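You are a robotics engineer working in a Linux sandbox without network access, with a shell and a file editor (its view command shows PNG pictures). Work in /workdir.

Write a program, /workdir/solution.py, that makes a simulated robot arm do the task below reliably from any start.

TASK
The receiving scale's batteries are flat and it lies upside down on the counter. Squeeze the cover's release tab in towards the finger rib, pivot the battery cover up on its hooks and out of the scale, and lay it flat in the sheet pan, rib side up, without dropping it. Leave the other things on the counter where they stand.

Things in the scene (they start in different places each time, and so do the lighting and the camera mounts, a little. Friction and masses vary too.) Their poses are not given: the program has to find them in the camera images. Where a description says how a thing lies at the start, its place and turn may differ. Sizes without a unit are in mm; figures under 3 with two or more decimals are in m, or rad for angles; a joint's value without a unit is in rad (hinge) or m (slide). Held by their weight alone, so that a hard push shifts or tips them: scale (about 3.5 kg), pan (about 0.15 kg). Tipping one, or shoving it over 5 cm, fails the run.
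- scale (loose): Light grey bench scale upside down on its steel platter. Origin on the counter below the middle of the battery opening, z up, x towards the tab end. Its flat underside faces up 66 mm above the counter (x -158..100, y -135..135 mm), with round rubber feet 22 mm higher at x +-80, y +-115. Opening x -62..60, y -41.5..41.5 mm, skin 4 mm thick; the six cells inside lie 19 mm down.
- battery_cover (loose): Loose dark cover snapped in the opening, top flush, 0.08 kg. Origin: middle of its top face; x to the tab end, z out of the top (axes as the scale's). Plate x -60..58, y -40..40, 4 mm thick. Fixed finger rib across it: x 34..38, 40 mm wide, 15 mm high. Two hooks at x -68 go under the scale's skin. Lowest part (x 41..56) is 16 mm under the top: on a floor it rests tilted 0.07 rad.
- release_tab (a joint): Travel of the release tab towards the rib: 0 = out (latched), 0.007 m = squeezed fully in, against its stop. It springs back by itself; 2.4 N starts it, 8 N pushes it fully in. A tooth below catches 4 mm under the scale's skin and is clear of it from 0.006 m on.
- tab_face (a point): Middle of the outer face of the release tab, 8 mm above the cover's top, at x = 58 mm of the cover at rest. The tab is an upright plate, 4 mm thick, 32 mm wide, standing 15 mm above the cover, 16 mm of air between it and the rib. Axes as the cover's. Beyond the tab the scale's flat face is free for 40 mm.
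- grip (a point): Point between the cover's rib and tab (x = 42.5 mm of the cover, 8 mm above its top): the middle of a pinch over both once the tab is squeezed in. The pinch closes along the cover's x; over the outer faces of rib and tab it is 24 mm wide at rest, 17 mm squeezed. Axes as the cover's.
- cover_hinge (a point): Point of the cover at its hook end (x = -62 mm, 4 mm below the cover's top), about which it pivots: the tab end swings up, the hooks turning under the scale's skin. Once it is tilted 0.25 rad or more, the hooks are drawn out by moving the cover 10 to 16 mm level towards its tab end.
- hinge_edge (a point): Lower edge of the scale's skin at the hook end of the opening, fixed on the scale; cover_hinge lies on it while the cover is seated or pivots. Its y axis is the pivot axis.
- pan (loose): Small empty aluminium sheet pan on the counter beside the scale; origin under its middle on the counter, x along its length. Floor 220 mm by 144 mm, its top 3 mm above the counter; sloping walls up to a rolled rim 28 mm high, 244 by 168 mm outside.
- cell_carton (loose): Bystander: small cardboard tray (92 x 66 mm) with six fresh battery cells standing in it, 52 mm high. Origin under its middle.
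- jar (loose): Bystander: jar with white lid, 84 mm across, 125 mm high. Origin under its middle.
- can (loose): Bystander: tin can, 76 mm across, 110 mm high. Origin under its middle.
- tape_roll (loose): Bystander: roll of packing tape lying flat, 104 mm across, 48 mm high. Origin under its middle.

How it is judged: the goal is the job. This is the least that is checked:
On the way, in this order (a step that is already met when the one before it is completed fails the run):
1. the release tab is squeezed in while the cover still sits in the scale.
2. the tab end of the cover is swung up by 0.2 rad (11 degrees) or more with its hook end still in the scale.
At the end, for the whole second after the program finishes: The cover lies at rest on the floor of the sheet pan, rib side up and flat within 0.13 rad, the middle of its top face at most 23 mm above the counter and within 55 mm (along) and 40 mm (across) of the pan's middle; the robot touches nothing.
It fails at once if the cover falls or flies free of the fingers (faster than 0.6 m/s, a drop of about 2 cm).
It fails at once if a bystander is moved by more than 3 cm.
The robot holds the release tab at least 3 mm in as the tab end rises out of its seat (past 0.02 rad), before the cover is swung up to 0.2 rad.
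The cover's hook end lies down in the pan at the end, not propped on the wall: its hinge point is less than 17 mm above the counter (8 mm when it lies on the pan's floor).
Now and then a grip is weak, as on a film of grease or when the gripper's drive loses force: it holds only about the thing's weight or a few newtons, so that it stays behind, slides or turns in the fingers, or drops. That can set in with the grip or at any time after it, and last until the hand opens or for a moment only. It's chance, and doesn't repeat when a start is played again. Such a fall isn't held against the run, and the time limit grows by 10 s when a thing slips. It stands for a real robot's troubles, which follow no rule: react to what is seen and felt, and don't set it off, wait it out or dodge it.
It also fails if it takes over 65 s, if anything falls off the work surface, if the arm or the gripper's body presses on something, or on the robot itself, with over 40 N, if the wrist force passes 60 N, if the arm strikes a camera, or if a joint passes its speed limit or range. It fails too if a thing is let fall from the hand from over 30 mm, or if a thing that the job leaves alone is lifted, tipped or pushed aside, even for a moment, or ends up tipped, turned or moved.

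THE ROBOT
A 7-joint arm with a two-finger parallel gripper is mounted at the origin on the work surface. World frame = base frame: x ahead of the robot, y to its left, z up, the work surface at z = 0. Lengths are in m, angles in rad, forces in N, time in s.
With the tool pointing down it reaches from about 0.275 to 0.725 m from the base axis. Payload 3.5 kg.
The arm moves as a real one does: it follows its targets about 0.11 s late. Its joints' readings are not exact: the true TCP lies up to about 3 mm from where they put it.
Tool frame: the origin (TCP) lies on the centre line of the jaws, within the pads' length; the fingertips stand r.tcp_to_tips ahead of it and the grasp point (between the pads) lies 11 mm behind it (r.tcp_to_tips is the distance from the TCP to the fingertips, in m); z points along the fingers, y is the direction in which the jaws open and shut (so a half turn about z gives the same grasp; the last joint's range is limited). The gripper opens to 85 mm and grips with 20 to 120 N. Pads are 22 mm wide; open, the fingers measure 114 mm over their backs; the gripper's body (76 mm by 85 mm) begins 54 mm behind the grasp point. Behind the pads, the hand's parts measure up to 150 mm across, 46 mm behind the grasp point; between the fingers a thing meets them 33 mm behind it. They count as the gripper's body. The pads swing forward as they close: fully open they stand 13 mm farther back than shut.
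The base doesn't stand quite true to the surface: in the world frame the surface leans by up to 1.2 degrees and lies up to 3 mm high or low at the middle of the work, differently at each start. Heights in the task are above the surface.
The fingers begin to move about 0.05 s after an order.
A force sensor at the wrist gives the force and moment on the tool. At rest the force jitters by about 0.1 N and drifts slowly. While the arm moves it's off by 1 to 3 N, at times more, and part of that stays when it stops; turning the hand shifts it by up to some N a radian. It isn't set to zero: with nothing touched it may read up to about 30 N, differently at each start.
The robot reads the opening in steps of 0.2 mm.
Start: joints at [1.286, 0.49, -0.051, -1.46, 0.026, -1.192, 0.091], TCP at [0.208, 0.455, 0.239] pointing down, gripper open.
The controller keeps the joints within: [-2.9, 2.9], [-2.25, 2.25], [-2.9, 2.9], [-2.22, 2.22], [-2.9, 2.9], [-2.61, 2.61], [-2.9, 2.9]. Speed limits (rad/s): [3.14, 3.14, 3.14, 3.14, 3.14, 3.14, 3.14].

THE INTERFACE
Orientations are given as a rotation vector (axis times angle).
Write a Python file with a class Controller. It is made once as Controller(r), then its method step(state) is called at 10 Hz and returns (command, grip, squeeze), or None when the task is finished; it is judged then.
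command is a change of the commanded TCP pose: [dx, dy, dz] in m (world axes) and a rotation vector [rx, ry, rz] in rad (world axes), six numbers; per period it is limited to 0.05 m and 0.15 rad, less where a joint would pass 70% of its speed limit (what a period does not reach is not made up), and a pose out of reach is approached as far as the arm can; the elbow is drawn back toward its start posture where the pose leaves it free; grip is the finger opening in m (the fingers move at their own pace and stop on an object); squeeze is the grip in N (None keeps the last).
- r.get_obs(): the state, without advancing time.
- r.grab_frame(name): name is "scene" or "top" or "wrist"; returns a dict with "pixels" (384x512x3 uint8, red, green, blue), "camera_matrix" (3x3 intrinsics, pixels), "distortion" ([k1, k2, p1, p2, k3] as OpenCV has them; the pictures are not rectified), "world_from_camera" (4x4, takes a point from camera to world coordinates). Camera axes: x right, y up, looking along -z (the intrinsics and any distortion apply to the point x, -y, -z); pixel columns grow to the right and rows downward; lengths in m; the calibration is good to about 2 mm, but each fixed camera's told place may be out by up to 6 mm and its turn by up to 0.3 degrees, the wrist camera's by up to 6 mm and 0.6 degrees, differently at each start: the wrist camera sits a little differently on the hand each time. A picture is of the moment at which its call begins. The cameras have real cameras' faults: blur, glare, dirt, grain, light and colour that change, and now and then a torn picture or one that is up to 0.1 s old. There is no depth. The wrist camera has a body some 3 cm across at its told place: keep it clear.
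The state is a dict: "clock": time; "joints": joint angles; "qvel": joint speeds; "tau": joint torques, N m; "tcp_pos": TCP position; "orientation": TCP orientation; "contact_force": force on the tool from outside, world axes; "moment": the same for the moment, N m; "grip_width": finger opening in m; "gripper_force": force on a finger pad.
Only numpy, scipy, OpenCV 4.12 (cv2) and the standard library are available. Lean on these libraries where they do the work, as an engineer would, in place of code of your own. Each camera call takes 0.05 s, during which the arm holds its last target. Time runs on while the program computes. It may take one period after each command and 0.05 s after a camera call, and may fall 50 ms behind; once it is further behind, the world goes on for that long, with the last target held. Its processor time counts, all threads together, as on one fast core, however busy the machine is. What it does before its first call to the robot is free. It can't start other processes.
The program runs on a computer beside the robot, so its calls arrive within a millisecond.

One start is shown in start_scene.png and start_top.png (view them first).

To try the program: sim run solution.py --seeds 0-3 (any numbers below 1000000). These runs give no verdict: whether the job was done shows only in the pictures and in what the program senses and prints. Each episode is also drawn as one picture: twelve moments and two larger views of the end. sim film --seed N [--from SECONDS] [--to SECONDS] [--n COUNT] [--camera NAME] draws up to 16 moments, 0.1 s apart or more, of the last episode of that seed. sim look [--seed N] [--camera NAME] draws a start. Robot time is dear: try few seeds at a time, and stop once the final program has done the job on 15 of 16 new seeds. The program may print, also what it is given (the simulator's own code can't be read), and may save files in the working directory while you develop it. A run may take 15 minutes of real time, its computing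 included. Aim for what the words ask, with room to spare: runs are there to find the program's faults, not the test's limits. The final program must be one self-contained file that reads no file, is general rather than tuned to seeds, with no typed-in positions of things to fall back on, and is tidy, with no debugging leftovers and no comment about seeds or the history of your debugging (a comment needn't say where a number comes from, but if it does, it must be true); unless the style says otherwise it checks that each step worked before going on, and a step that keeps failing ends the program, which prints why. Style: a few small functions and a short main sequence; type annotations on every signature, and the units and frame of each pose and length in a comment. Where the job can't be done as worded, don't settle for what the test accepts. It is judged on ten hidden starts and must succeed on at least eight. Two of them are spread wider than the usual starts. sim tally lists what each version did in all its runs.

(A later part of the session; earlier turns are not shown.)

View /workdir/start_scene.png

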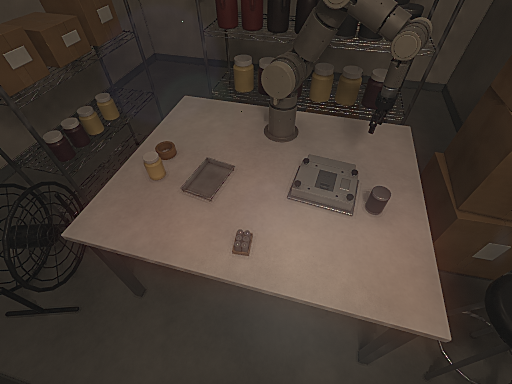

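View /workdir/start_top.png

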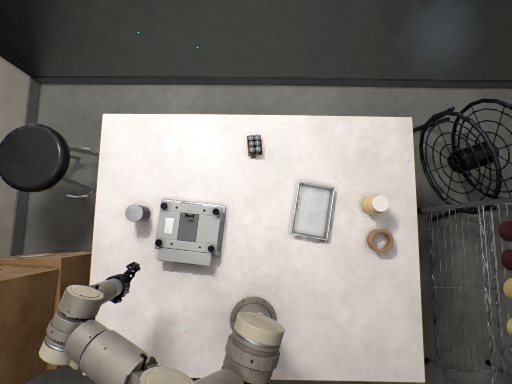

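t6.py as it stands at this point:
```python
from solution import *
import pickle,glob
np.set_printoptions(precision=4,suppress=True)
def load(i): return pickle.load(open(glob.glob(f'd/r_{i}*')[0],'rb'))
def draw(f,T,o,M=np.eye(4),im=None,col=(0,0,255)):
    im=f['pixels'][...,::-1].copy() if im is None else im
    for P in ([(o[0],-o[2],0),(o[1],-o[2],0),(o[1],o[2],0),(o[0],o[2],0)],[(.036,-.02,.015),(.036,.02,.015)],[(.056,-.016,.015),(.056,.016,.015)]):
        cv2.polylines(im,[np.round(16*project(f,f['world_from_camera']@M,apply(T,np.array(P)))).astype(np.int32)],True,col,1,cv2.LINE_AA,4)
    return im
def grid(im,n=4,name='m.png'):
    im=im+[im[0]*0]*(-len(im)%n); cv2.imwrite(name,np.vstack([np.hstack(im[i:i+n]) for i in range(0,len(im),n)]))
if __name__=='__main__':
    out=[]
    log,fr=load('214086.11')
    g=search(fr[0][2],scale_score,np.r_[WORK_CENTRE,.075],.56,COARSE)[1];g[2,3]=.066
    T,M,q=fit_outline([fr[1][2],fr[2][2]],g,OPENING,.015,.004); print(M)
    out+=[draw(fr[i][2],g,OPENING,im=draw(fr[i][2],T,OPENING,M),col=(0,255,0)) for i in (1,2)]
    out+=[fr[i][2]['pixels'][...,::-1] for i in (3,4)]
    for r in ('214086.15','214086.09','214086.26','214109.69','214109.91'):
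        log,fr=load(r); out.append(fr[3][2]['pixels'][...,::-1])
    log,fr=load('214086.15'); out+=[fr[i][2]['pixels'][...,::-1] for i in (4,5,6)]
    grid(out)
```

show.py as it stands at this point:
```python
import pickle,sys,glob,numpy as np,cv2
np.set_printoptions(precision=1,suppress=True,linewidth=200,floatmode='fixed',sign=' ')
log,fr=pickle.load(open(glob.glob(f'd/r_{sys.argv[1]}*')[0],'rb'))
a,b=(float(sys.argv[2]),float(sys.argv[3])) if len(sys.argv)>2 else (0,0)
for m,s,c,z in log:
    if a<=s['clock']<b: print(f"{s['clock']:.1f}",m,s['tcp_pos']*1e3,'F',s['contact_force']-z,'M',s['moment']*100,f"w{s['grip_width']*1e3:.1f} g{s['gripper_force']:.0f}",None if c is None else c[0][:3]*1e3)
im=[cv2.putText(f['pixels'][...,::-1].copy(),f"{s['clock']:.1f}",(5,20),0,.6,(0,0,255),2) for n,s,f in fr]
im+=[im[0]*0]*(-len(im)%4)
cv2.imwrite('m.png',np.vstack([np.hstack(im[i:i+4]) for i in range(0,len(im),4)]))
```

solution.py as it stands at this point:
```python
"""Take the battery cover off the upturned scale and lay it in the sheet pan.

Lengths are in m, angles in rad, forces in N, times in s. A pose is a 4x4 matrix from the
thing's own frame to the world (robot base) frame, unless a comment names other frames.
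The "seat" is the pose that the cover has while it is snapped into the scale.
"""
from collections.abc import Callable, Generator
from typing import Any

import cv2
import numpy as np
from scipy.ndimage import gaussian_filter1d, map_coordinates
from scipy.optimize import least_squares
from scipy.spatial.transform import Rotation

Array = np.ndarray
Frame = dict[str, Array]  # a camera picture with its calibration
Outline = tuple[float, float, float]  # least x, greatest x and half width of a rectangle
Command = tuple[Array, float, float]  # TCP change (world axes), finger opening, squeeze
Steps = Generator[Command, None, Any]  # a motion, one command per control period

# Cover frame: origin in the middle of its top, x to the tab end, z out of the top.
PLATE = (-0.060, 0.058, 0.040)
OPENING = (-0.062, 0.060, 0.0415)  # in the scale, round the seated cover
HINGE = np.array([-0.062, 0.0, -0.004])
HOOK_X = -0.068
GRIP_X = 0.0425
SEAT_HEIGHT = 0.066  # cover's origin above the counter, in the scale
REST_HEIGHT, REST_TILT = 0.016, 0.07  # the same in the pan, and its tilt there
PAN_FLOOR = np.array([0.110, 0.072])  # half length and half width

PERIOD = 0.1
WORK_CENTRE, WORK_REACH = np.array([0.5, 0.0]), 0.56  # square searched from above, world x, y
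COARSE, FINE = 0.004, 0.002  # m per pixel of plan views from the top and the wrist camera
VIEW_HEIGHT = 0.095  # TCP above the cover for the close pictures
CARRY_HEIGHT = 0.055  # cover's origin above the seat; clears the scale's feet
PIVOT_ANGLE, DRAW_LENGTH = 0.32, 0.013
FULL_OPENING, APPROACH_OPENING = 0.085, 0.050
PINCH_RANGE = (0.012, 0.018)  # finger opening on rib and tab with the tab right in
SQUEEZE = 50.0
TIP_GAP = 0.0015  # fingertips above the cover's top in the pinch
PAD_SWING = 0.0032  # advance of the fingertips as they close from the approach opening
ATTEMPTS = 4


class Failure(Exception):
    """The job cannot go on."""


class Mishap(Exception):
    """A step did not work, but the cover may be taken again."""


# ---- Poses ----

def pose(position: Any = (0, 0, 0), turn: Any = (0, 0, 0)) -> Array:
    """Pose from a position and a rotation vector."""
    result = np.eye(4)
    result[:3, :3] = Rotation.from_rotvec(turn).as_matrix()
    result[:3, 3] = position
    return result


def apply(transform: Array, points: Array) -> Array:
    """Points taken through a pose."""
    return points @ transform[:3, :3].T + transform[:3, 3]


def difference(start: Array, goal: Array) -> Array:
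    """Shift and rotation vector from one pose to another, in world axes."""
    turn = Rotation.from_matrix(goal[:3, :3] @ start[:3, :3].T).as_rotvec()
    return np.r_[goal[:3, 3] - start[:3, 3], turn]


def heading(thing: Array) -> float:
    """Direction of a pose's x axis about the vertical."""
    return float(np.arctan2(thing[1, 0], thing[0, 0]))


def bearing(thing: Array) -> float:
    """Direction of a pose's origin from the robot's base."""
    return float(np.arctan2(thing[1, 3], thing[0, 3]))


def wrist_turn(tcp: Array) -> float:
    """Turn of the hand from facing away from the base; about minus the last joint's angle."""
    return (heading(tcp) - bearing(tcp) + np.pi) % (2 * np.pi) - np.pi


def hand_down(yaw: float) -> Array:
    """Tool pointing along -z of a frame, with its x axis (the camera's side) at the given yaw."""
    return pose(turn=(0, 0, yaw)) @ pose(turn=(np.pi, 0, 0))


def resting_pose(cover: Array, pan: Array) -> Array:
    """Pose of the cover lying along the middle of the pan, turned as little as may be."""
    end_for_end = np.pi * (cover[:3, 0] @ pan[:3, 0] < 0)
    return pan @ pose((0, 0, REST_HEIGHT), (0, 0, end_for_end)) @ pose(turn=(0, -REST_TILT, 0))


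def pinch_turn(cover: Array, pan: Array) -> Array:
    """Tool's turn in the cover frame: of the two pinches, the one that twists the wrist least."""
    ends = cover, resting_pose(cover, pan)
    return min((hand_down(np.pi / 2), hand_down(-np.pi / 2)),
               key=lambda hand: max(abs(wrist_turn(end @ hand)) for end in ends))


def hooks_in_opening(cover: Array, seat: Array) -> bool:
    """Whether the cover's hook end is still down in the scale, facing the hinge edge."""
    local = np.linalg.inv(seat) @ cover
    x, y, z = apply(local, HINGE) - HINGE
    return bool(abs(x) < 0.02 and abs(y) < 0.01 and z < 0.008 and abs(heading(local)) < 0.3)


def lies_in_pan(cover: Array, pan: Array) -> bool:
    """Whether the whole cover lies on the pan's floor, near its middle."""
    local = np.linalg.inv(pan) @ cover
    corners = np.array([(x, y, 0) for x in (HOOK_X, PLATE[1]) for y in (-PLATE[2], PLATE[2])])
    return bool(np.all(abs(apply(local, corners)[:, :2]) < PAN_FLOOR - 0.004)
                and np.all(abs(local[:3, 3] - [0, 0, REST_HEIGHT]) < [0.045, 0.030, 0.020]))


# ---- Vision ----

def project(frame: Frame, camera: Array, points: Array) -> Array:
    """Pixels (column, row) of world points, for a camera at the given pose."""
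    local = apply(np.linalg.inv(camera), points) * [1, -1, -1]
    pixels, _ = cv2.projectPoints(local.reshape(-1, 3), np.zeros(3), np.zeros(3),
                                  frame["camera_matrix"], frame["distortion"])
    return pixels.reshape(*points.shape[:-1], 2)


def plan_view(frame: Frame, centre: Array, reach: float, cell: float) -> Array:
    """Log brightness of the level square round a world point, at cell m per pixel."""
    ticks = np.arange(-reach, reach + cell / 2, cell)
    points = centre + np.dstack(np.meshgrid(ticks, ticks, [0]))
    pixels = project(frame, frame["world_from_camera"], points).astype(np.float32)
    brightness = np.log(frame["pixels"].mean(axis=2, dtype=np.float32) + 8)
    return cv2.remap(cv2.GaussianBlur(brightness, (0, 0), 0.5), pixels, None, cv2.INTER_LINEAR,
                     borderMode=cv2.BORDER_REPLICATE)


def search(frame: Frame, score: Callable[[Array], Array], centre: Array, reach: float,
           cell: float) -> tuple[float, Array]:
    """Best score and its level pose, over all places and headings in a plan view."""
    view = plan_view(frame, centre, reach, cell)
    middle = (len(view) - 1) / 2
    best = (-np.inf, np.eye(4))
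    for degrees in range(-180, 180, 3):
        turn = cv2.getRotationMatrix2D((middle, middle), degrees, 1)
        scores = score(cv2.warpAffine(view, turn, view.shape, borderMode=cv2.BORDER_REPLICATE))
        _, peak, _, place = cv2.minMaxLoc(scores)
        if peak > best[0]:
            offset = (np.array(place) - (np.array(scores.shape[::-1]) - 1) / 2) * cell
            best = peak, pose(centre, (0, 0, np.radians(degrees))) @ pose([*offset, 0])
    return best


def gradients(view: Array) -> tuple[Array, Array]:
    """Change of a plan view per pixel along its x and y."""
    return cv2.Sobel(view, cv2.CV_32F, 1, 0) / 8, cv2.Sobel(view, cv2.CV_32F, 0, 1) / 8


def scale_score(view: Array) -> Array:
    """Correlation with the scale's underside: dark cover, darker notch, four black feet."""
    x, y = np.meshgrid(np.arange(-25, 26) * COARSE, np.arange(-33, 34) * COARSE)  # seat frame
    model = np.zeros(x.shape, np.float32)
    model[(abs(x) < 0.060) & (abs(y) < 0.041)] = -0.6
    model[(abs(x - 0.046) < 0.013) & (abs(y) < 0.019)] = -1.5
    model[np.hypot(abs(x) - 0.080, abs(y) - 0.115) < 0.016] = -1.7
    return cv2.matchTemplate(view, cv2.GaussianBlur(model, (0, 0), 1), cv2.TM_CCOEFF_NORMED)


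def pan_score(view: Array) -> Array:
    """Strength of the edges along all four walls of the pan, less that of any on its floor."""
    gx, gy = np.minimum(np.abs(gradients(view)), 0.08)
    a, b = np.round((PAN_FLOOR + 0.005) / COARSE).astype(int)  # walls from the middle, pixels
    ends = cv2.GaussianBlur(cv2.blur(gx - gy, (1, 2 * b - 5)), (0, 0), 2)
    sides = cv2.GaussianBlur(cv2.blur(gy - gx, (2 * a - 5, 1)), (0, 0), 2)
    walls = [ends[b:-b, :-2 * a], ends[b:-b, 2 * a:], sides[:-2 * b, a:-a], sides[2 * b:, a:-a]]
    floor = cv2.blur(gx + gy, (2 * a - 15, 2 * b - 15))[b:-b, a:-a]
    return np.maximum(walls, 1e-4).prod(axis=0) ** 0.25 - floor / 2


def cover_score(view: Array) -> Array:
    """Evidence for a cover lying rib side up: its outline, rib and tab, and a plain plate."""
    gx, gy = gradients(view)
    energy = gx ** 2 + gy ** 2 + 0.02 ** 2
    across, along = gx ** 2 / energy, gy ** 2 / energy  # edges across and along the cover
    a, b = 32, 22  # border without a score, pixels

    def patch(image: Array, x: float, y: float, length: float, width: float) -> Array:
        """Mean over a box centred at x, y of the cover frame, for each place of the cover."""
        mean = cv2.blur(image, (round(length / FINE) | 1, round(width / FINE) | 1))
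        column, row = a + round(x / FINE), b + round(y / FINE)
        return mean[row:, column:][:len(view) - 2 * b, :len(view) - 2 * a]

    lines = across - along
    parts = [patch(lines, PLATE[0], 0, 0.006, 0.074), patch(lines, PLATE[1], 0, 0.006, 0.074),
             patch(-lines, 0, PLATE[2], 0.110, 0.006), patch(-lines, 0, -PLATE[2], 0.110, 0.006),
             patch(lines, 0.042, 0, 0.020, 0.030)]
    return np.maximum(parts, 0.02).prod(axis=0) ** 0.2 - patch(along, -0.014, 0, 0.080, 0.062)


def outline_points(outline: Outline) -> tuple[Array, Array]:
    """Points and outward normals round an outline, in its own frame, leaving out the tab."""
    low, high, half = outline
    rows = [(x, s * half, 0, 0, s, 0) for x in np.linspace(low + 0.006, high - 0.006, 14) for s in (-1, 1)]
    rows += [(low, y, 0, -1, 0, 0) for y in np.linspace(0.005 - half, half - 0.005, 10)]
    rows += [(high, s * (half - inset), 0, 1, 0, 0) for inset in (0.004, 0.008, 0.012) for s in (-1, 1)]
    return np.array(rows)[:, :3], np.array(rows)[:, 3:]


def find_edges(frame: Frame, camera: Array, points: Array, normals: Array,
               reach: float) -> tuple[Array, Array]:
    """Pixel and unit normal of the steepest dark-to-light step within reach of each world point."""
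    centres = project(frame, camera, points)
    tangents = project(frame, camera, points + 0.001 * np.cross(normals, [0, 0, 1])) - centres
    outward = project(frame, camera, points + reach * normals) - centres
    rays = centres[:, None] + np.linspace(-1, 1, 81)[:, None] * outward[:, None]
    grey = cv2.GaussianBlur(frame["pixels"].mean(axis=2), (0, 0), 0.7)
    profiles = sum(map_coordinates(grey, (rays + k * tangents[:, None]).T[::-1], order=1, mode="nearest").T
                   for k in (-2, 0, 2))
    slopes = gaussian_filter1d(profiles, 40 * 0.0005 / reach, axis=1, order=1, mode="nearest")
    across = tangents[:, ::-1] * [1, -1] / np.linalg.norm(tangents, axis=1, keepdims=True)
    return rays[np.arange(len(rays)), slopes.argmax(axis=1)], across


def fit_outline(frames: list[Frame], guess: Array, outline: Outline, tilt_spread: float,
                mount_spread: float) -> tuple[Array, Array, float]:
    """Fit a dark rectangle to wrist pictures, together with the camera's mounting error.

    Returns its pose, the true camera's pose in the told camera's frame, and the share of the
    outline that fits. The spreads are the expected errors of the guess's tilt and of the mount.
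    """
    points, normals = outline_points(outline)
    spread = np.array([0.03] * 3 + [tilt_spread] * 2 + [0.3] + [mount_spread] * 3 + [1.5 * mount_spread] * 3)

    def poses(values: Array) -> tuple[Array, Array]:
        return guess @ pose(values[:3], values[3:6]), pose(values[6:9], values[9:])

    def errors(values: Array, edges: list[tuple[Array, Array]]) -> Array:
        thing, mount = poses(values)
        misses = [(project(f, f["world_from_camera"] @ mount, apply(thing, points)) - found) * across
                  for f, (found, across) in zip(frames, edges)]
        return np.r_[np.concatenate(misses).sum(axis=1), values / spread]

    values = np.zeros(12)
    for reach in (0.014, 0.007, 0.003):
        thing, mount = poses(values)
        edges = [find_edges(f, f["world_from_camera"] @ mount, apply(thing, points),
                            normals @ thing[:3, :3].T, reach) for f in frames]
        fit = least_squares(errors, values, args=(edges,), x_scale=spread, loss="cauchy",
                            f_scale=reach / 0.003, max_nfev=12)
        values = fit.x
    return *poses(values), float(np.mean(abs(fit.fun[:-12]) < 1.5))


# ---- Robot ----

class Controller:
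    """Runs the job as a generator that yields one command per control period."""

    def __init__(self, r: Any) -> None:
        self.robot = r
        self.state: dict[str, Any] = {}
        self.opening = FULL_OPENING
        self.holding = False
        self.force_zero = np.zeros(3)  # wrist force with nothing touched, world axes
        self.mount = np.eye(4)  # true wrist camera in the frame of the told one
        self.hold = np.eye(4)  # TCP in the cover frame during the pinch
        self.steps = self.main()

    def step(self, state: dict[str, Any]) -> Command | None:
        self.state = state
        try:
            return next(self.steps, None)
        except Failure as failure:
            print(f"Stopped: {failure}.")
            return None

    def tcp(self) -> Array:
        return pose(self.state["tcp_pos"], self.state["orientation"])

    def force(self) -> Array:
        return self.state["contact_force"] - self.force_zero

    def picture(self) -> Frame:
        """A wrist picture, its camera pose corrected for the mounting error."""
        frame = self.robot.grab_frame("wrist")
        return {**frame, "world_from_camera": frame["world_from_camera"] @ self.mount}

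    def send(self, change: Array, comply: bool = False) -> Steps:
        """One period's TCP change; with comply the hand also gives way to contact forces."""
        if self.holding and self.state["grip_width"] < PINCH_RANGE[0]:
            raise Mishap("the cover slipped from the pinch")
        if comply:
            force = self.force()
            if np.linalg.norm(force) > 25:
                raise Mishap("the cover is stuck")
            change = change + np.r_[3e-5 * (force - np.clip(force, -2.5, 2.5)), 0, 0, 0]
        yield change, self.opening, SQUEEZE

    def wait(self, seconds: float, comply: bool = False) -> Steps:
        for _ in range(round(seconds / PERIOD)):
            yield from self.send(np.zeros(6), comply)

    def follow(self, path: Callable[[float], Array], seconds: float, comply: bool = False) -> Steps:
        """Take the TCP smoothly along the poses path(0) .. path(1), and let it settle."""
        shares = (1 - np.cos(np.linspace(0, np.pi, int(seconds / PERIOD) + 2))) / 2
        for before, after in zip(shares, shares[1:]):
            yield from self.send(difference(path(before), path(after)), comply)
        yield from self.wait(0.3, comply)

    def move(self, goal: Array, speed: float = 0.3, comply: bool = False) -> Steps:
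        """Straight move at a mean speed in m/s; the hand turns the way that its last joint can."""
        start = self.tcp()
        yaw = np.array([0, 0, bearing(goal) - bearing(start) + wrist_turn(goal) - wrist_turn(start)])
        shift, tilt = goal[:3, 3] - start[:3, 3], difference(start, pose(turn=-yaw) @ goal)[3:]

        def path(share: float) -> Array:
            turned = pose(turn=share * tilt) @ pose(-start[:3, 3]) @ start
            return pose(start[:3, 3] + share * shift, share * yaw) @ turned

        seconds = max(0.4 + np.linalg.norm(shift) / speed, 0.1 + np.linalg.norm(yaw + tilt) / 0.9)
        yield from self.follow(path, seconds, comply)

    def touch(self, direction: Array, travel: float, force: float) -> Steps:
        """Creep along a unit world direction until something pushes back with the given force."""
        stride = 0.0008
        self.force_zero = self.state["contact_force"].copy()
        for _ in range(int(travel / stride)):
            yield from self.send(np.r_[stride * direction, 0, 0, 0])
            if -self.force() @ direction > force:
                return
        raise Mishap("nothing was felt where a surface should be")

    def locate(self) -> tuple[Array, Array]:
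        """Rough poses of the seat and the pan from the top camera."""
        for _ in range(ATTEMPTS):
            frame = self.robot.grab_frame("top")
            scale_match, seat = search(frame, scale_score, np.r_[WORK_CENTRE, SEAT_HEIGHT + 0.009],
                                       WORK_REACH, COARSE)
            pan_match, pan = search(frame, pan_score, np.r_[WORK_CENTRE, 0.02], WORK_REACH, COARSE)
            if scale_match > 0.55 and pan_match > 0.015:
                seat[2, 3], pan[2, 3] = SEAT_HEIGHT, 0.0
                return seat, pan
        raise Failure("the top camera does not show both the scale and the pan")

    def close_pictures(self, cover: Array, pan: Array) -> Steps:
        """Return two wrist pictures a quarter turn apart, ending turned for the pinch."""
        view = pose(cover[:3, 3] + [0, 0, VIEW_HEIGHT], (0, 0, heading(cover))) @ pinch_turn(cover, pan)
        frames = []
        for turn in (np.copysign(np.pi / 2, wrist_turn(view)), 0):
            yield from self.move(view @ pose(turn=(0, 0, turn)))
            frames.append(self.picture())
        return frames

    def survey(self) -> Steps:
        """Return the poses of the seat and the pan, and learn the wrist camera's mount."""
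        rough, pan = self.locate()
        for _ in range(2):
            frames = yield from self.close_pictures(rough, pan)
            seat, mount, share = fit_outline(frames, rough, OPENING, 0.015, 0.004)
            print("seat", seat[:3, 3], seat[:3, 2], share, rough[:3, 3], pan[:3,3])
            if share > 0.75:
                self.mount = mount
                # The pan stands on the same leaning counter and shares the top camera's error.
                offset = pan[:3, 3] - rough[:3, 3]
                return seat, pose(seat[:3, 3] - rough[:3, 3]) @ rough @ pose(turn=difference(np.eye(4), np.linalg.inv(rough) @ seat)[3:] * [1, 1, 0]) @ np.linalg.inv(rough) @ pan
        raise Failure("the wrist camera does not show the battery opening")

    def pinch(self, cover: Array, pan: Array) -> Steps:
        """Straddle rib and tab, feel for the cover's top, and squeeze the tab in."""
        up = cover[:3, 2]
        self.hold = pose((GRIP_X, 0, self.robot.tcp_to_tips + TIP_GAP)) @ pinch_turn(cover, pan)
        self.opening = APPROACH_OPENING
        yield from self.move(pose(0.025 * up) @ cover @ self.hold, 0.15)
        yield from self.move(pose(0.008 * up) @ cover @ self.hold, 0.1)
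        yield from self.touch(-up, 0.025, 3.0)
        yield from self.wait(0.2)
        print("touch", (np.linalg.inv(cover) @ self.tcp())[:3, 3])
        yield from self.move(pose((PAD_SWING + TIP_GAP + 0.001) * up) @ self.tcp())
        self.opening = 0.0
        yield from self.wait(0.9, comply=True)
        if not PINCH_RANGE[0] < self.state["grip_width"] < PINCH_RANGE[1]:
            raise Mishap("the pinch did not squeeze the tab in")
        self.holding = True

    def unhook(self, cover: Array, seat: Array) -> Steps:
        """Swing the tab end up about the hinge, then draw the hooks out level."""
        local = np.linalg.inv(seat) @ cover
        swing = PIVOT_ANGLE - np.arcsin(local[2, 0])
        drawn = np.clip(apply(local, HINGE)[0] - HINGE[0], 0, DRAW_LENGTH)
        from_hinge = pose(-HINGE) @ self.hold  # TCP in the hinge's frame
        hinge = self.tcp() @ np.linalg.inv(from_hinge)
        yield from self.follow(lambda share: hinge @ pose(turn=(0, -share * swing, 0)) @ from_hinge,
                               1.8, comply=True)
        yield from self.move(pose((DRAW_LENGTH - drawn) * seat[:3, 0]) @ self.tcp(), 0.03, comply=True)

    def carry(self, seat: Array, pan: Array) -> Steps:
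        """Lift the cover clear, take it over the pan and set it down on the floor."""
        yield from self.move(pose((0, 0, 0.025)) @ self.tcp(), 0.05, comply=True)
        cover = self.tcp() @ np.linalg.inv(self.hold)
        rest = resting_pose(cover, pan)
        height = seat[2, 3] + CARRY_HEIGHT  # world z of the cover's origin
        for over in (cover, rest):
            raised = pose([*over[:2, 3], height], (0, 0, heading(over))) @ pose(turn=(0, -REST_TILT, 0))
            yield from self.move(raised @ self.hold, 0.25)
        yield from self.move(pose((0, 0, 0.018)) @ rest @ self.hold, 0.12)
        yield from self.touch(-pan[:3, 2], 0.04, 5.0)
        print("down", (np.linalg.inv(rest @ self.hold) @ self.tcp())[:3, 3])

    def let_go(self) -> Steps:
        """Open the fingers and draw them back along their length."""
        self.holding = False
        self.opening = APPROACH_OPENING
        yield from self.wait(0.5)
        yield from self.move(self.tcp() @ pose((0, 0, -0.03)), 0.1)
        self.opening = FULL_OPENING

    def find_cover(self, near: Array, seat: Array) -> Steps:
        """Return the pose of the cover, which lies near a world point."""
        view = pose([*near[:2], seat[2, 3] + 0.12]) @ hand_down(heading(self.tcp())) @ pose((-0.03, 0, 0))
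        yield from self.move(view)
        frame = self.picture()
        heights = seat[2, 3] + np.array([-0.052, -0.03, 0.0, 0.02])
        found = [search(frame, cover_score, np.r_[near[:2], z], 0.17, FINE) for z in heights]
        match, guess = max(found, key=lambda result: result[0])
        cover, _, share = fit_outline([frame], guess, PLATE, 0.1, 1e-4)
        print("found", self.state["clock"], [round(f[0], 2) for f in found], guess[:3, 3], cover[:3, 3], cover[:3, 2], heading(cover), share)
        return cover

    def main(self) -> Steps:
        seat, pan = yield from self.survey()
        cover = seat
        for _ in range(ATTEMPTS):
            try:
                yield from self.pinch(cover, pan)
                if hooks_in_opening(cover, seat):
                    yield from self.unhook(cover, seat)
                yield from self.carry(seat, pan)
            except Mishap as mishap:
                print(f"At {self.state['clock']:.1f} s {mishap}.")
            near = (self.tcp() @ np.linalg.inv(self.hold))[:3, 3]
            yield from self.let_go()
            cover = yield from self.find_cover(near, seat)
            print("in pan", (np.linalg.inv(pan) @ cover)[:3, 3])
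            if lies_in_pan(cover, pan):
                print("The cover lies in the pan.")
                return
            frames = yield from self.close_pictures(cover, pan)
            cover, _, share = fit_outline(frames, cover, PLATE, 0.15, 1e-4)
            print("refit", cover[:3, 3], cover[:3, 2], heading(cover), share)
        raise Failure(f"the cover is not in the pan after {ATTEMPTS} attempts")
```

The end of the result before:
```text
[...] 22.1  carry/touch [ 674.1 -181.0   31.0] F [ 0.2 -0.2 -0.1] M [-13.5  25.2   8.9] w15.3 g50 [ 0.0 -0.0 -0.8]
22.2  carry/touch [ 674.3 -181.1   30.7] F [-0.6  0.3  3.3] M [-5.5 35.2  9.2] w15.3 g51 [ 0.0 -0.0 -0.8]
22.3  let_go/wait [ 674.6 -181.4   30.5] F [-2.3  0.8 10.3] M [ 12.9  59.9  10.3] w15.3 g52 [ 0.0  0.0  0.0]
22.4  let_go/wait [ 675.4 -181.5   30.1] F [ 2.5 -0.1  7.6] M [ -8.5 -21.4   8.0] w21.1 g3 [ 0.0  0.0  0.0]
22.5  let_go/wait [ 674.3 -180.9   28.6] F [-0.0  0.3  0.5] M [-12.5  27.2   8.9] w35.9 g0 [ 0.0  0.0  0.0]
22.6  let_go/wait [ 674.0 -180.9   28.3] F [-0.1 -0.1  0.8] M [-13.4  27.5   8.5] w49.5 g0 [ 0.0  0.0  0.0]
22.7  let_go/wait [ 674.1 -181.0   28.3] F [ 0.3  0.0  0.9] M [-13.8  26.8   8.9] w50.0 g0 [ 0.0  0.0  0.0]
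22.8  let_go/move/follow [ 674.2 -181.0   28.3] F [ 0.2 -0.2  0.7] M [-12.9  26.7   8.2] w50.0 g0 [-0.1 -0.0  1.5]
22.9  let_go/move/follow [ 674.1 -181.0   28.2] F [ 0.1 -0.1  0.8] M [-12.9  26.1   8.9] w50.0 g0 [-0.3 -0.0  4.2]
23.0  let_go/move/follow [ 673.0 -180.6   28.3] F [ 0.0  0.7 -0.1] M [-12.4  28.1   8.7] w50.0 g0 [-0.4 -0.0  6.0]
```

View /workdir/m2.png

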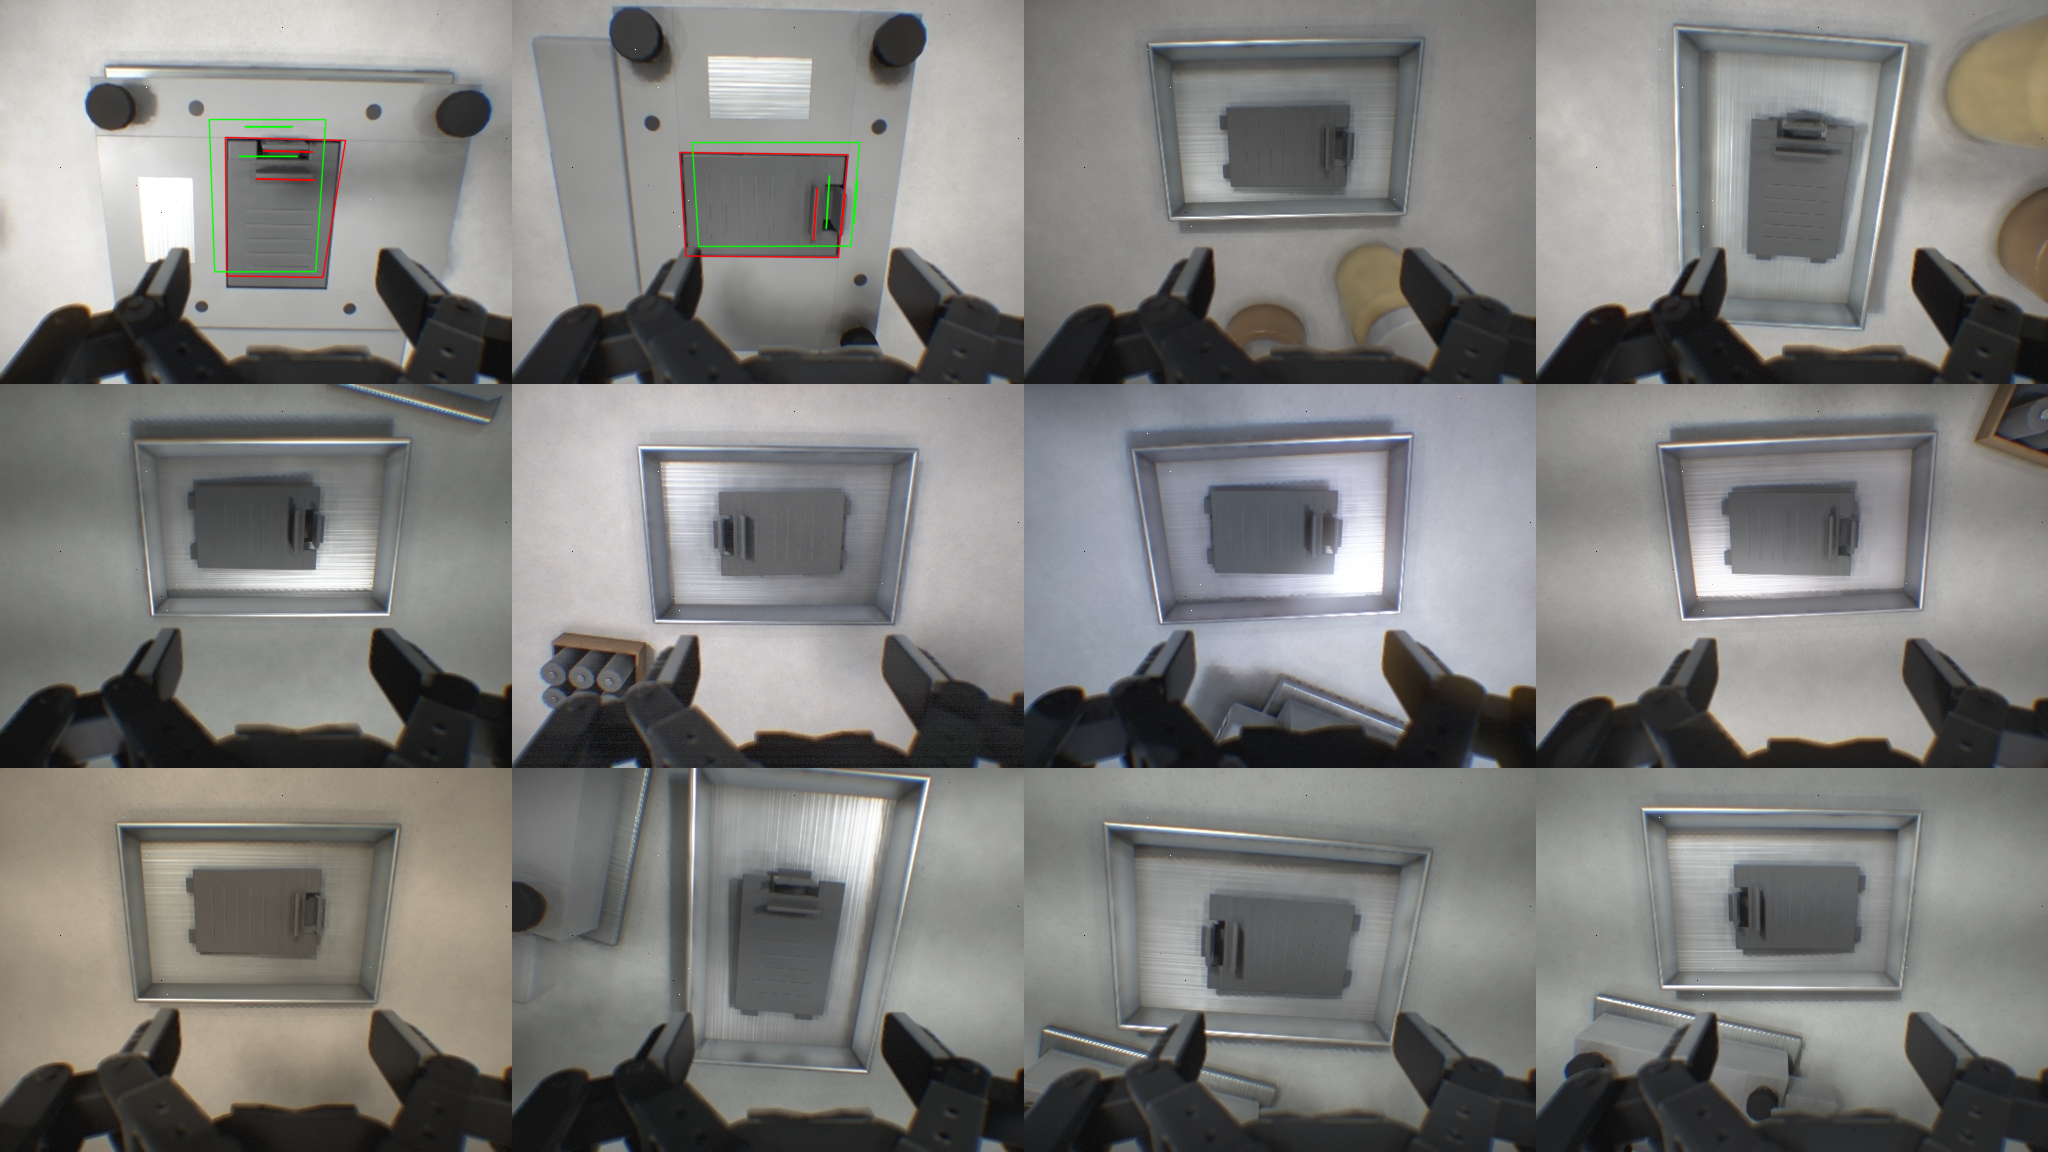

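```bash
cd /workdir; python3 - <<'E'
s=open('solution.py').read()
def rep(a,b):
    global s
    assert s.count(a)==1,a
    s=s.replace(a,b)
rep('''        return np.r_[np.concatenate(misses).sum(axis=1), values / spread]
''','''        misses = np.concatenate(misses).sum(axis=1)  # pixels
        return np.r_[np.arcsinh(misses / 0.5) * 0.5, values / spread]
''')
rep('''x_scale=spread, loss="cauchy",
                            f_scale=reach / 0.003, max_nfev=12)''','''x_scale=spread, max_nfev=12)''')
rep("(0.014, 0.007, 0.003)","(0.024, 0.012, 0.006, 0.003)")
rep("abs(fit.fun[:-12]) < 1.5","abs(fit.fun[:-12]) < 0.9")
rep("stride = 0.0008","stride = 0.0006")
rep('''            if -self.force() @ direction > force:
                return
''','''            if -self.force() @ direction > force:
                contact = self.tcp()
                yield from self.send(np.r_[-2 * stride * direction, 0, 0, 0])  # undo the lag's overshoot
                yield from self.wait(0.2)
                return contact
''')
rep('''        yield from self.touch(-up, 0.025, 3.0)
        yield from self.wait(0.2)
        print("touch", (np.linalg.inv(cover) @ self.tcp())[:3, 3])
        yield from self.move(pose((PAD_SWING + TIP_GAP + 0.001) * up) @ self.tcp())
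''','''        contact = yield from self.touch(-up, 0.025, 3.0)
        print("touch", (np.linalg.inv(cover) @ contact)[:3, 3])
        yield from self.move(pose((PAD_SWING + TIP_GAP) * up) @ contact)
''')
rep("PAD_SWING = 0.0032","PAD_SWING = 0.004")
open('solution.py','w').write(s)
E
cat > t7.py <<'E'
from t6 import *
import time
rng=np.random.default_rng(0)
for p in sorted(glob.glob('d/r_*')):
    log,fr=pickle.load(open(p,'rb'))
    g=search(fr[0][2],scale_score,np.r_[WORK_CENTRE,.075],.56,COARSE)[1];g[2,3]=.066
    F=[fr[1][2],fr[2][2]]
    t=time.process_time();T,M,q=fit_outline(F,g,OPENING,.015,.004); t=time.process_time()-t
    e=[]
    for k in range(8):
        a=rng.uniform(0,7); g2=pose([*(T[:2,3]+.018*np.array([np.cos(a),np.sin(a)])),.066],(0,0,heading(T)+rng.uniform(-.05,.05)))
        T2,_,q2=fit_outline(F,g2,OPENING,.015,.004); e.append((round(np.linalg.norm((T2-T)[:3,3])*1e3,1).item(),round(q2,2)))
    print(p,T[:3,3],T[:3,2],M[:3,3],round(q,2),round(t,2),e)
E
python3 t7.py
```

```text
d/r_213813.82.pk [ 0.4646 -0.3068  0.0609] [-0.0012  0.0044  1.    ] [-0.0021  0.005   0.0016] 1.0 0.09 [(0.0, 1.0), (0.0, 1.0), (0.0, 1.0), (0.0, 1.0), (0.0, 1.0), (0.0, 1.0), (0.0, 1.0), (0.0, 1.0)]
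d/r_214086.09.pk [0.4966 0.2906 0.0623] [-0.0021  0.0048  1.    ] [-0.0011  0.0029  0.0009] 1.0 0.08 [(0.0, 1.0), (0.0, 1.0), (0.0, 1.0), (0.0, 1.0), (0.0, 1.0), (0.0, 1.0), (0.0, 1.0), (0.0, 1.0)]
d/r_214086.11.pk [0.4875 0.1577 0.0691] [ 0.009  -0.0042  1.    ] [-0.0032  0.0005  0.0001] 0.98 0.09 [(0.0, 0.98), (0.0, 0.98), (0.1, 0.98), (0.0, 0.98), (0.0, 0.98), (0.0, 0.98), (0.0, 0.98), (0.0, 0.98)]
d/r_214086.15.pk [0.5666 0.0869 0.0683] [-0.003   0.0094  1.    ] [ 0.0005 -0.0007 -0.0002] 1.0 0.09 [(0.0, 1.0), (0.0, 1.0), (0.0, 1.0), (0.0, 1.0), (0.0, 1.0), (0.0, 1.0), (0.0, 1.0), (0.0, 1.0)]
d/r_214086.26.pk [ 0.4803 -0.2293  0.0616] [ 0.0067 -0.0103  0.9999] [0.0049 0.0008 0.0003] 1.0 0.09 [(0.0, 1.0), (0.0, 1.0), (0.0, 1.0), (0.0, 1.0), (0.0, 1.0), (0.0, 1.0), (0.0, 1.0), (0.0, 1.0)]
d/r_214109.69.pk [0.4484 0.2959 0.0684] [0.0053 0.0087 0.9999] [0.0005 0.0036 0.001 ] 1.0 0.09 [(0.0, 1.0), (0.0, 1.0), (0.0, 1.0), (0.0, 1.0), (0.0, 1.0), (0.0, 1.0), (0.0, 1.0), (0.0, 1.0)]
d/r_214109.91.pk [ 0.5946 -0.2159  0.0661] [ 0.0019 -0.0105  0.9999] [ 0.0004 -0.002  -0.0006] 1.0 0.08 [(0.0, 1.0), (0.0, 1.0), (0.0, 1.0), (0.0, 1.0), (0.0, 1.0), (0.0, 1.0), (0.0, 1.0), (0.0, 1.0)]
```

```bash
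cd /workdir; cat > inject.py <<'E'

_H=Controller
class Controller(_H):
    """opens the fingers at a given moment to stage a drop"""
    _t0=None; _n=0; _cp=0
    def close_pictures(s,cover,pan):
        fr=yield from super().close_pictures(cover,pan)
        s._cp+=1
        if s._cp==2 and STOP: raise Failure('data only')
        return fr
    def step(s,st):
        c=super().step(st)
        if c is None: return c
        m=s._log[-1][0]
        if s._t0 is None and PHASE in m: s._t0=st['clock']
        if s._t0 is not None and st['clock']>=s._t0+DELAY and s._n<5:
            s._n+=1
            if s._n==1: print('inject',st['clock'],st['tcp_pos'])
            c=(c[0],WIDTH,c[2])
        return c
E
cat > inj.sh <<'E'
# seed phase delay width stop
(cat solution.py harness.py; echo "PHASE='$2';DELAY=$3;WIDTH=$4;STOP=$5"; cat inject.py) > inj_$1.py; sim run inj_$1.py --seeds $1 > inj_$1.txt 2>&1; cat inj_$1.txt
E
bash inj.sh 20 unhook 1.1 0.026 1; bash inj.sh 21 unhook 3.0 0.026 1;  bash inj.sh 22 carry 1.6 0.024 1; bash inj.sh 23 carry 3.2 0.024 1
```

```text
seed 20: ran (21.84 s, 0.74 s of it while the program computed)
  peaks (forces smoothed over 0.04 s; joint_speed as a share of its limit): {'wrist_N': 8.48, 'joint_speed': 0.43}
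  printed:
    log 214215.50
    seat [0.5558 0.2361 0.0643] [-0.0008  0.0042  1.    ] 1.0 [0.56   0.2315 0.066 ] [ 0.4229 -0.1783  0.    ]
    touch [ 0.0421 -0.0003  0.005 ]
    inject 12.4917 [0.5934 0.2374 0.094 ]
    At 13.2 s the cover slipped from the pinch.
    found 15.6917 [0.32, 0.37, 0.66, 0.69] [0.559  0.2343 0.0843] [0.5524 0.2341 0.0866] [-0.3117 -0.0072  0.9502] 0.03591155085419152 0.9318181818181818
    in pan [0.1957 0.3817 0.0883]
    Stopped: data only.
seed 20 drawn, picture: /workdir/pics/film_12_20.png
1 run
seed 21: ran (24.83 s, 0.73 s of it while the program computed)
  peaks (forces smoothed over 0.04 s; joint_speed as a share of its limit): {'wrist_N': 11.37, 'joint_speed': 0.42}
  printed:
    log 214237.17
    seat [ 0.5641 -0.2406  0.0702] [0.0134 0.0046 0.9999] 0.9886363636363636 [ 0.5715 -0.2385  0.066 ] [0.4646 0.3134 0.    ]
    touch [0.0422 0.0009 0.0051]
    inject 15.475 [ 0.6036 -0.2597  0.1127]
    At 16.2 s the cover slipped from the pinch.
    found 18.675 [0.3, 0.4, 0.62, 0.71] [ 0.5672 -0.2415  0.0902] [ 0.5649 -0.2389  0.0944] [-0.1636  0.0759  0.9836] -0.48521635420120834 0.8636363636363636
    in pan [ 0.1644 -0.536   0.0902]
    Stopped: data only.
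seed 21 drawn, picture: /workdir/pics/film_13_21.png
1 run
seed 22: ran (26.82 s, 0.72 s of it while the program computed)
  peaks (forces smoothed over 0.04 s; joint_speed as a share of its limit): {'wrist_N': 8.85, 'joint_speed': 0.4}
  printed:
    log 214262.52
    seat [0.5541 0.1563 0.0603] [0.0086 0.0037 1.    ] 1.0 [0.5565 0.1547 0.066 ] [ 0.5596 -0.1971  0.    ]
    touch [ 0.0421 -0.0002  0.0087]
    inject 15.95 [0.6019 0.1662 0.1313]
    down [ 0.0013 -0.0004 -0.0065]
    found 25.15 [0.68, 0.68, 0.4, 0.49] [ 0.5539 -0.2035  0.0303] [ 0.5514 -0.2023  0.0257] [-0.0272 -0.0353  0.999 ] 0.16613494346421584 0.9090909090909091
    in pan [0.0064 0.0056 0.03  ]
    The cover lies in the pan.
seed 22 drawn, picture: /workdir/pics/film_14_22.png
1 run
seed 23: ran (30.84 s, 0.74 s of it while the program computed)
  peaks (forces smoothed over 0.04 s; joint_speed as a share of its limit): {'wrist_N': 10.1, 'joint_speed': 0.42}
  printed:
    log 214286.53
    seat [ 0.4772 -0.2908  0.0743] [0.0005 0.0078 1.    ] 1.0 [ 0.4745 -0.2968  0.066 ] [0.5954 0.2441 0.    ]
    touch [0.0421 0.0002 0.0023]
    inject 19.45 [ 0.564  -0.1128  0.1425]
    down [0.0005 0.0005 0.0014]
    found 29.15 [0.7, 0.64, 0.32, 0.45] [0.5911 0.2533 0.0223] [0.5912 0.2552 0.0332] [-0.1083  0.0729  0.9914] -0.14335415287472894 0.8863636363636364
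    in pan [-0.0077  0.0043  0.0292]
    The cover lies in the pan.
seed 23 drawn, picture: /workdir/pics/film_15_23.png
1 run
```

```bash
cd /workdir; python3 show.py 214262 15.8 17.2; python3 show.py 214215 12.3 13.6; python3 -c "
from t6 import *
out=[]
for r in ('214215','214237'):
    out+=[f['pixels'][...,::-1] for n,s,f in load(r)[1][3:]]
for r in ('214262','214286'):
    out+=[f['pixels'][...,::-1] for n,s,f in load(r)[1][3:]]
grid(out,3)"; bash inj.sh 24 carry 1.6 0.032 1; bash inj.sh 25 carry 3.3 0.032 1; bash inj.sh 26 carry 2.7 0.032 1
```

View /workdir/m.png

```text
15.8  carry/move/follow [ 599.3  165.5  132.6] F [-0.2  0.1 -0.4] M [ 28.0 144.4 -63.9] w15.1 g50 [ 1.0  0.2 -1.1]
15.9  carry/move/follow [ 601.9  166.2  131.3] F [ 0.0 -0.1 -0.1] M [ 28.5 129.2 -62.5] w15.1 g50 [ 0.4  0.1 -0.4]
16.1  carry/move/follow/wait [ 604.1  166.1  129.5] F [ 1.0  0.7 -0.1] M [ 27.7 123.5 -60.0] w21.0 g5 [ 0.0  0.0  0.0]
16.1  carry/move/follow/wait [ 604.6  165.8  128.2] F [ 0.2  0.0 -0.6] M [ 28.2 114.8 -60.2] w24.0 g2 [ 0.0  0.0  0.0]
16.2  carry/move/follow/wait [ 603.6  165.5  128.2] F [-0.2 -0.6 -0.6] M [ 25.2 122.9 -60.0] w24.0 g2 [ 0.0  0.0  0.0]
16.4  carry/move/follow [ 603.2  165.9  127.8] F [ 0.1 -0.3 -1.0] M [ 26.7 120.6 -59.9] w24.0 g2 [-0.0 -2.4  0.0]
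16.4  carry/move/follow [ 603.0  166.1  127.7] F [-0.0  0.6 -0.8] M [ 31.1 117.5 -58.9] w24.0 g2 [-0.1 -7.2  0.0]
16.6  carry/move/follow [ 602.3  163.3  127.7] F [ 0.0  0.9 -0.5] M [ 34.1 117.4 -59.1] w18.1 g7 [ -0.2 -11.8   0.0]
16.6  carry/move/follow [ 602.6  155.6  127.9] F [ 0.7  1.0 -0.7] M [ 32.7 118.3 -59.9] w14.9 g52 [ -0.2 -16.0   0.0]
16.8  carry/move/follow [ 602.6  144.1  127.8] F [-0.5  2.3  0.7] M [ 34.6 117.9 -58.6] w14.9 g52 [ -0.3 -19.9   0.0]
16.9  carry/move/follow [ 602.3  127.7  127.8] F [ 0.5  1.1 -0.5] M [ 33.2 119.4 -59.6] w14.9 g52 [ -0.3 -23.1   0.0]
16.9  carry/move/follow [ 602.2  106.8  128.1] F [-0.8 -0.0 -1.6] M [ 30.7 118.3 -59.5] w14.9 g52 [ -0.4 -25.8   0.0]
17.1  carry/move/follow [ 601.9   83.6  128.2] F [ 0.8 -0.1  0.2] M [ 31.6 118.3 -59.4] w14.9 g52 [ -0.4 -27.7   0.0]
17.1  carry/move/follow [ 601.5   57.8  128.2] F [-0.2  0.8 -0.5] M [ 30.9 117.8 -59.0] w14.9 g52 [ -0.4 -28.9   0.0]
12.4  unhook/follow [ 594.2  237.4   91.3] F [-0.4 -0.2 -1.7] M [-22.8 -21.8  12.9] w15.1 g50 [-0.9 -0.0  2.6]
12.5  unhook/follow [ 593.4  237.4   94.0] F [-0.9 -0.3 -2.3] M [-23.9 -22.4  13.0] w15.1 g50 [-0.9 -0.0  2.5]
12.6  unhook/follow [ 593.3  237.7   97.1] F [ 5.3 -0.2  1.7] M [ -27.5 -123.5    9.0] w21.0 g3 [-0.8 -0.0  2.3]
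12.7  unhook/follow [ 592.5  237.6  100.1] F [-0.4 -0.5  0.6] M [-19.6  -7.4  11.4] w26.0 g0 [-0.8 -0.0  2.0]
12.8  unhook/follow [ 590.9  237.8  102.0] F [-0.7 -0.1  0.6] M [-20.9  -4.5  10.6] w26.0 g0 [-0.7 -0.0  1.7]
12.9  unhook/follow [ 590.1  237.9  104.0] F [-0.6 -0.5  1.0] M [-22.2  -4.0  10.2] w26.0 g0 [-0.6 -0.0  1.4]
13.0  unhook/follow [ 589.3  237.9  105.8] F [-0.9 -0.2  1.3] M [-22.9  -3.6   9.0] w26.0 g0 [-0.5 -0.0  1.0]
13.1  unhook/follow [ 588.8  237.7  106.9] F [-1.0  0.3  1.3] M [-22.3  -2.3   9.4] w20.1 g0 [-0.3 -0.0  0.6]
13.2  let_go/wait [ 588.4  237.4  107.5] F [-1.3 -0.2  0.9] M [-23.3  -1.6   8.5] w5.1 g0 [ 0.0  0.0  0.0]
13.3  let_go/wait [ 588.0  237.3  107.8] F [-1.1 -0.1  1.1] M [-22.7  -1.3   8.9] w6.2 g0 [ 0.0  0.0  0.0]
13.4  let_go/wait [ 588.2  237.2  108.0] F [-1.1 -0.2  1.1] M [-23.1  -2.3   8.6] w21.0 g0 [ 0.0  0.0  0.0]
13.5  let_go/wait [ 588.2  237.0  108.0] F [-1.1 -0.0  1.4] M [-22.7  -1.9   9.1] w36.1 g0 [ 0.0  0.0  0.0]
13.6  let_go/wait [ 588.2  236.9  108.2] F [-1.1  0.2  1.4] M [-23.6  -2.3   8.5] w49.5 g0 [ 0.0  0.0  0.0]
seed 24: ran (24.41 s, 0.71 s of it while the program computed)
  peaks (forces smoothed over 0.04 s; joint_speed as a share of its limit): {'wrist_N': 10.63, 'joint_speed': 0.39}
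  printed:
    log 214320.80
    seat [0.4835 0.2843 0.0665] [-0.0022 -0.0092  1.    ] 1.0 [0.48  0.292 0.066] [ 0.4308 -0.309   0.    ]
    touch [0.0418 0.0006 0.0094]
    inject 15.1667 [0.5321 0.2854 0.1382]
    At 15.9 s the cover slipped from the pinch.
    found 18.2667 [0.29, 0.36, 0.69, 0.76] [0.4852 0.2845 0.0865] [0.4828 0.2852 0.0899] [-0.1852 -0.0359  0.982 ] 0.010402775260944769 0.8636363636363636
    in pan [-0.0463  0.6023  0.0895]
    Stopped: data only.
seed 24 drawn, picture: /workdir/pics/film_16_24.png
1 run
seed 25: ran (28.1 s, 0.7 s of it while the program computed)
  peaks (forces smoothed over 0.04 s; joint_speed as a share of its limit): {'wrist_N': 9.44, 'joint_speed': 0.42}
  printed:
    log 214346.55
    seat [ 0.4252 -0.2569  0.0689] [ 0.0117 -0.0007  0.9999] 1.0 [ 0.4186 -0.2584  0.066 ] [0.5668 0.0915 0.    ]
    touch [0.042  0.0003 0.0063]
    inject 18.8417 [ 0.5653 -0.0258  0.1373]
    At 19.5 s the cover slipped from the pinch.
    found 21.9417 [0.58, 0.64, 0.47, 0.46] [0.5378 0.0608 0.0389] [0.5395 0.0504 0.0943] [-0.2031  0.0141  0.9791] 0.15256253842281195 0.9545454545454546
    in pan [0.0385 0.0388 0.0925]
    Stopped: data only.
seed 25 drawn, picture: /workdir/pics/film_17_25.png
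1 run
seed 26: ran (27.98 s, 0.78 s of it while the program computed)
  peaks (forces smoothed over 0.04 s; joint_speed as a share of its limit): {'wrist_N': 12.01, 'joint_speed': 0.44}
  printed:
    log 214373.58
    seat [ 0.5619 -0.1556  0.0651] [0.0067 0.003  1.    ] 1.0 [ 0.5579 -0.1543  0.066 ] [0.4716 0.2556 0.    ]
    touch [0.0423 0.0004 0.0049]
    inject 18.375 [ 0.5973 -0.089   0.1328]
    At 19.1 s the cover slipped from the pinch.
    found 21.675 [0.17, 0.19, 0.18, 0.18] [0.5378 0.2207 0.0351] [0.5458 0.2157 0.0265] [ 0.1297 -0.0099  0.9915] -0.09569099342079354 0.6818181818181818
    in pan [-0.0756  0.027   0.0284]
    Stopped: data only.
seed 26 drawn, picture: /workdir/pics/film_18_26.png
1 run
```

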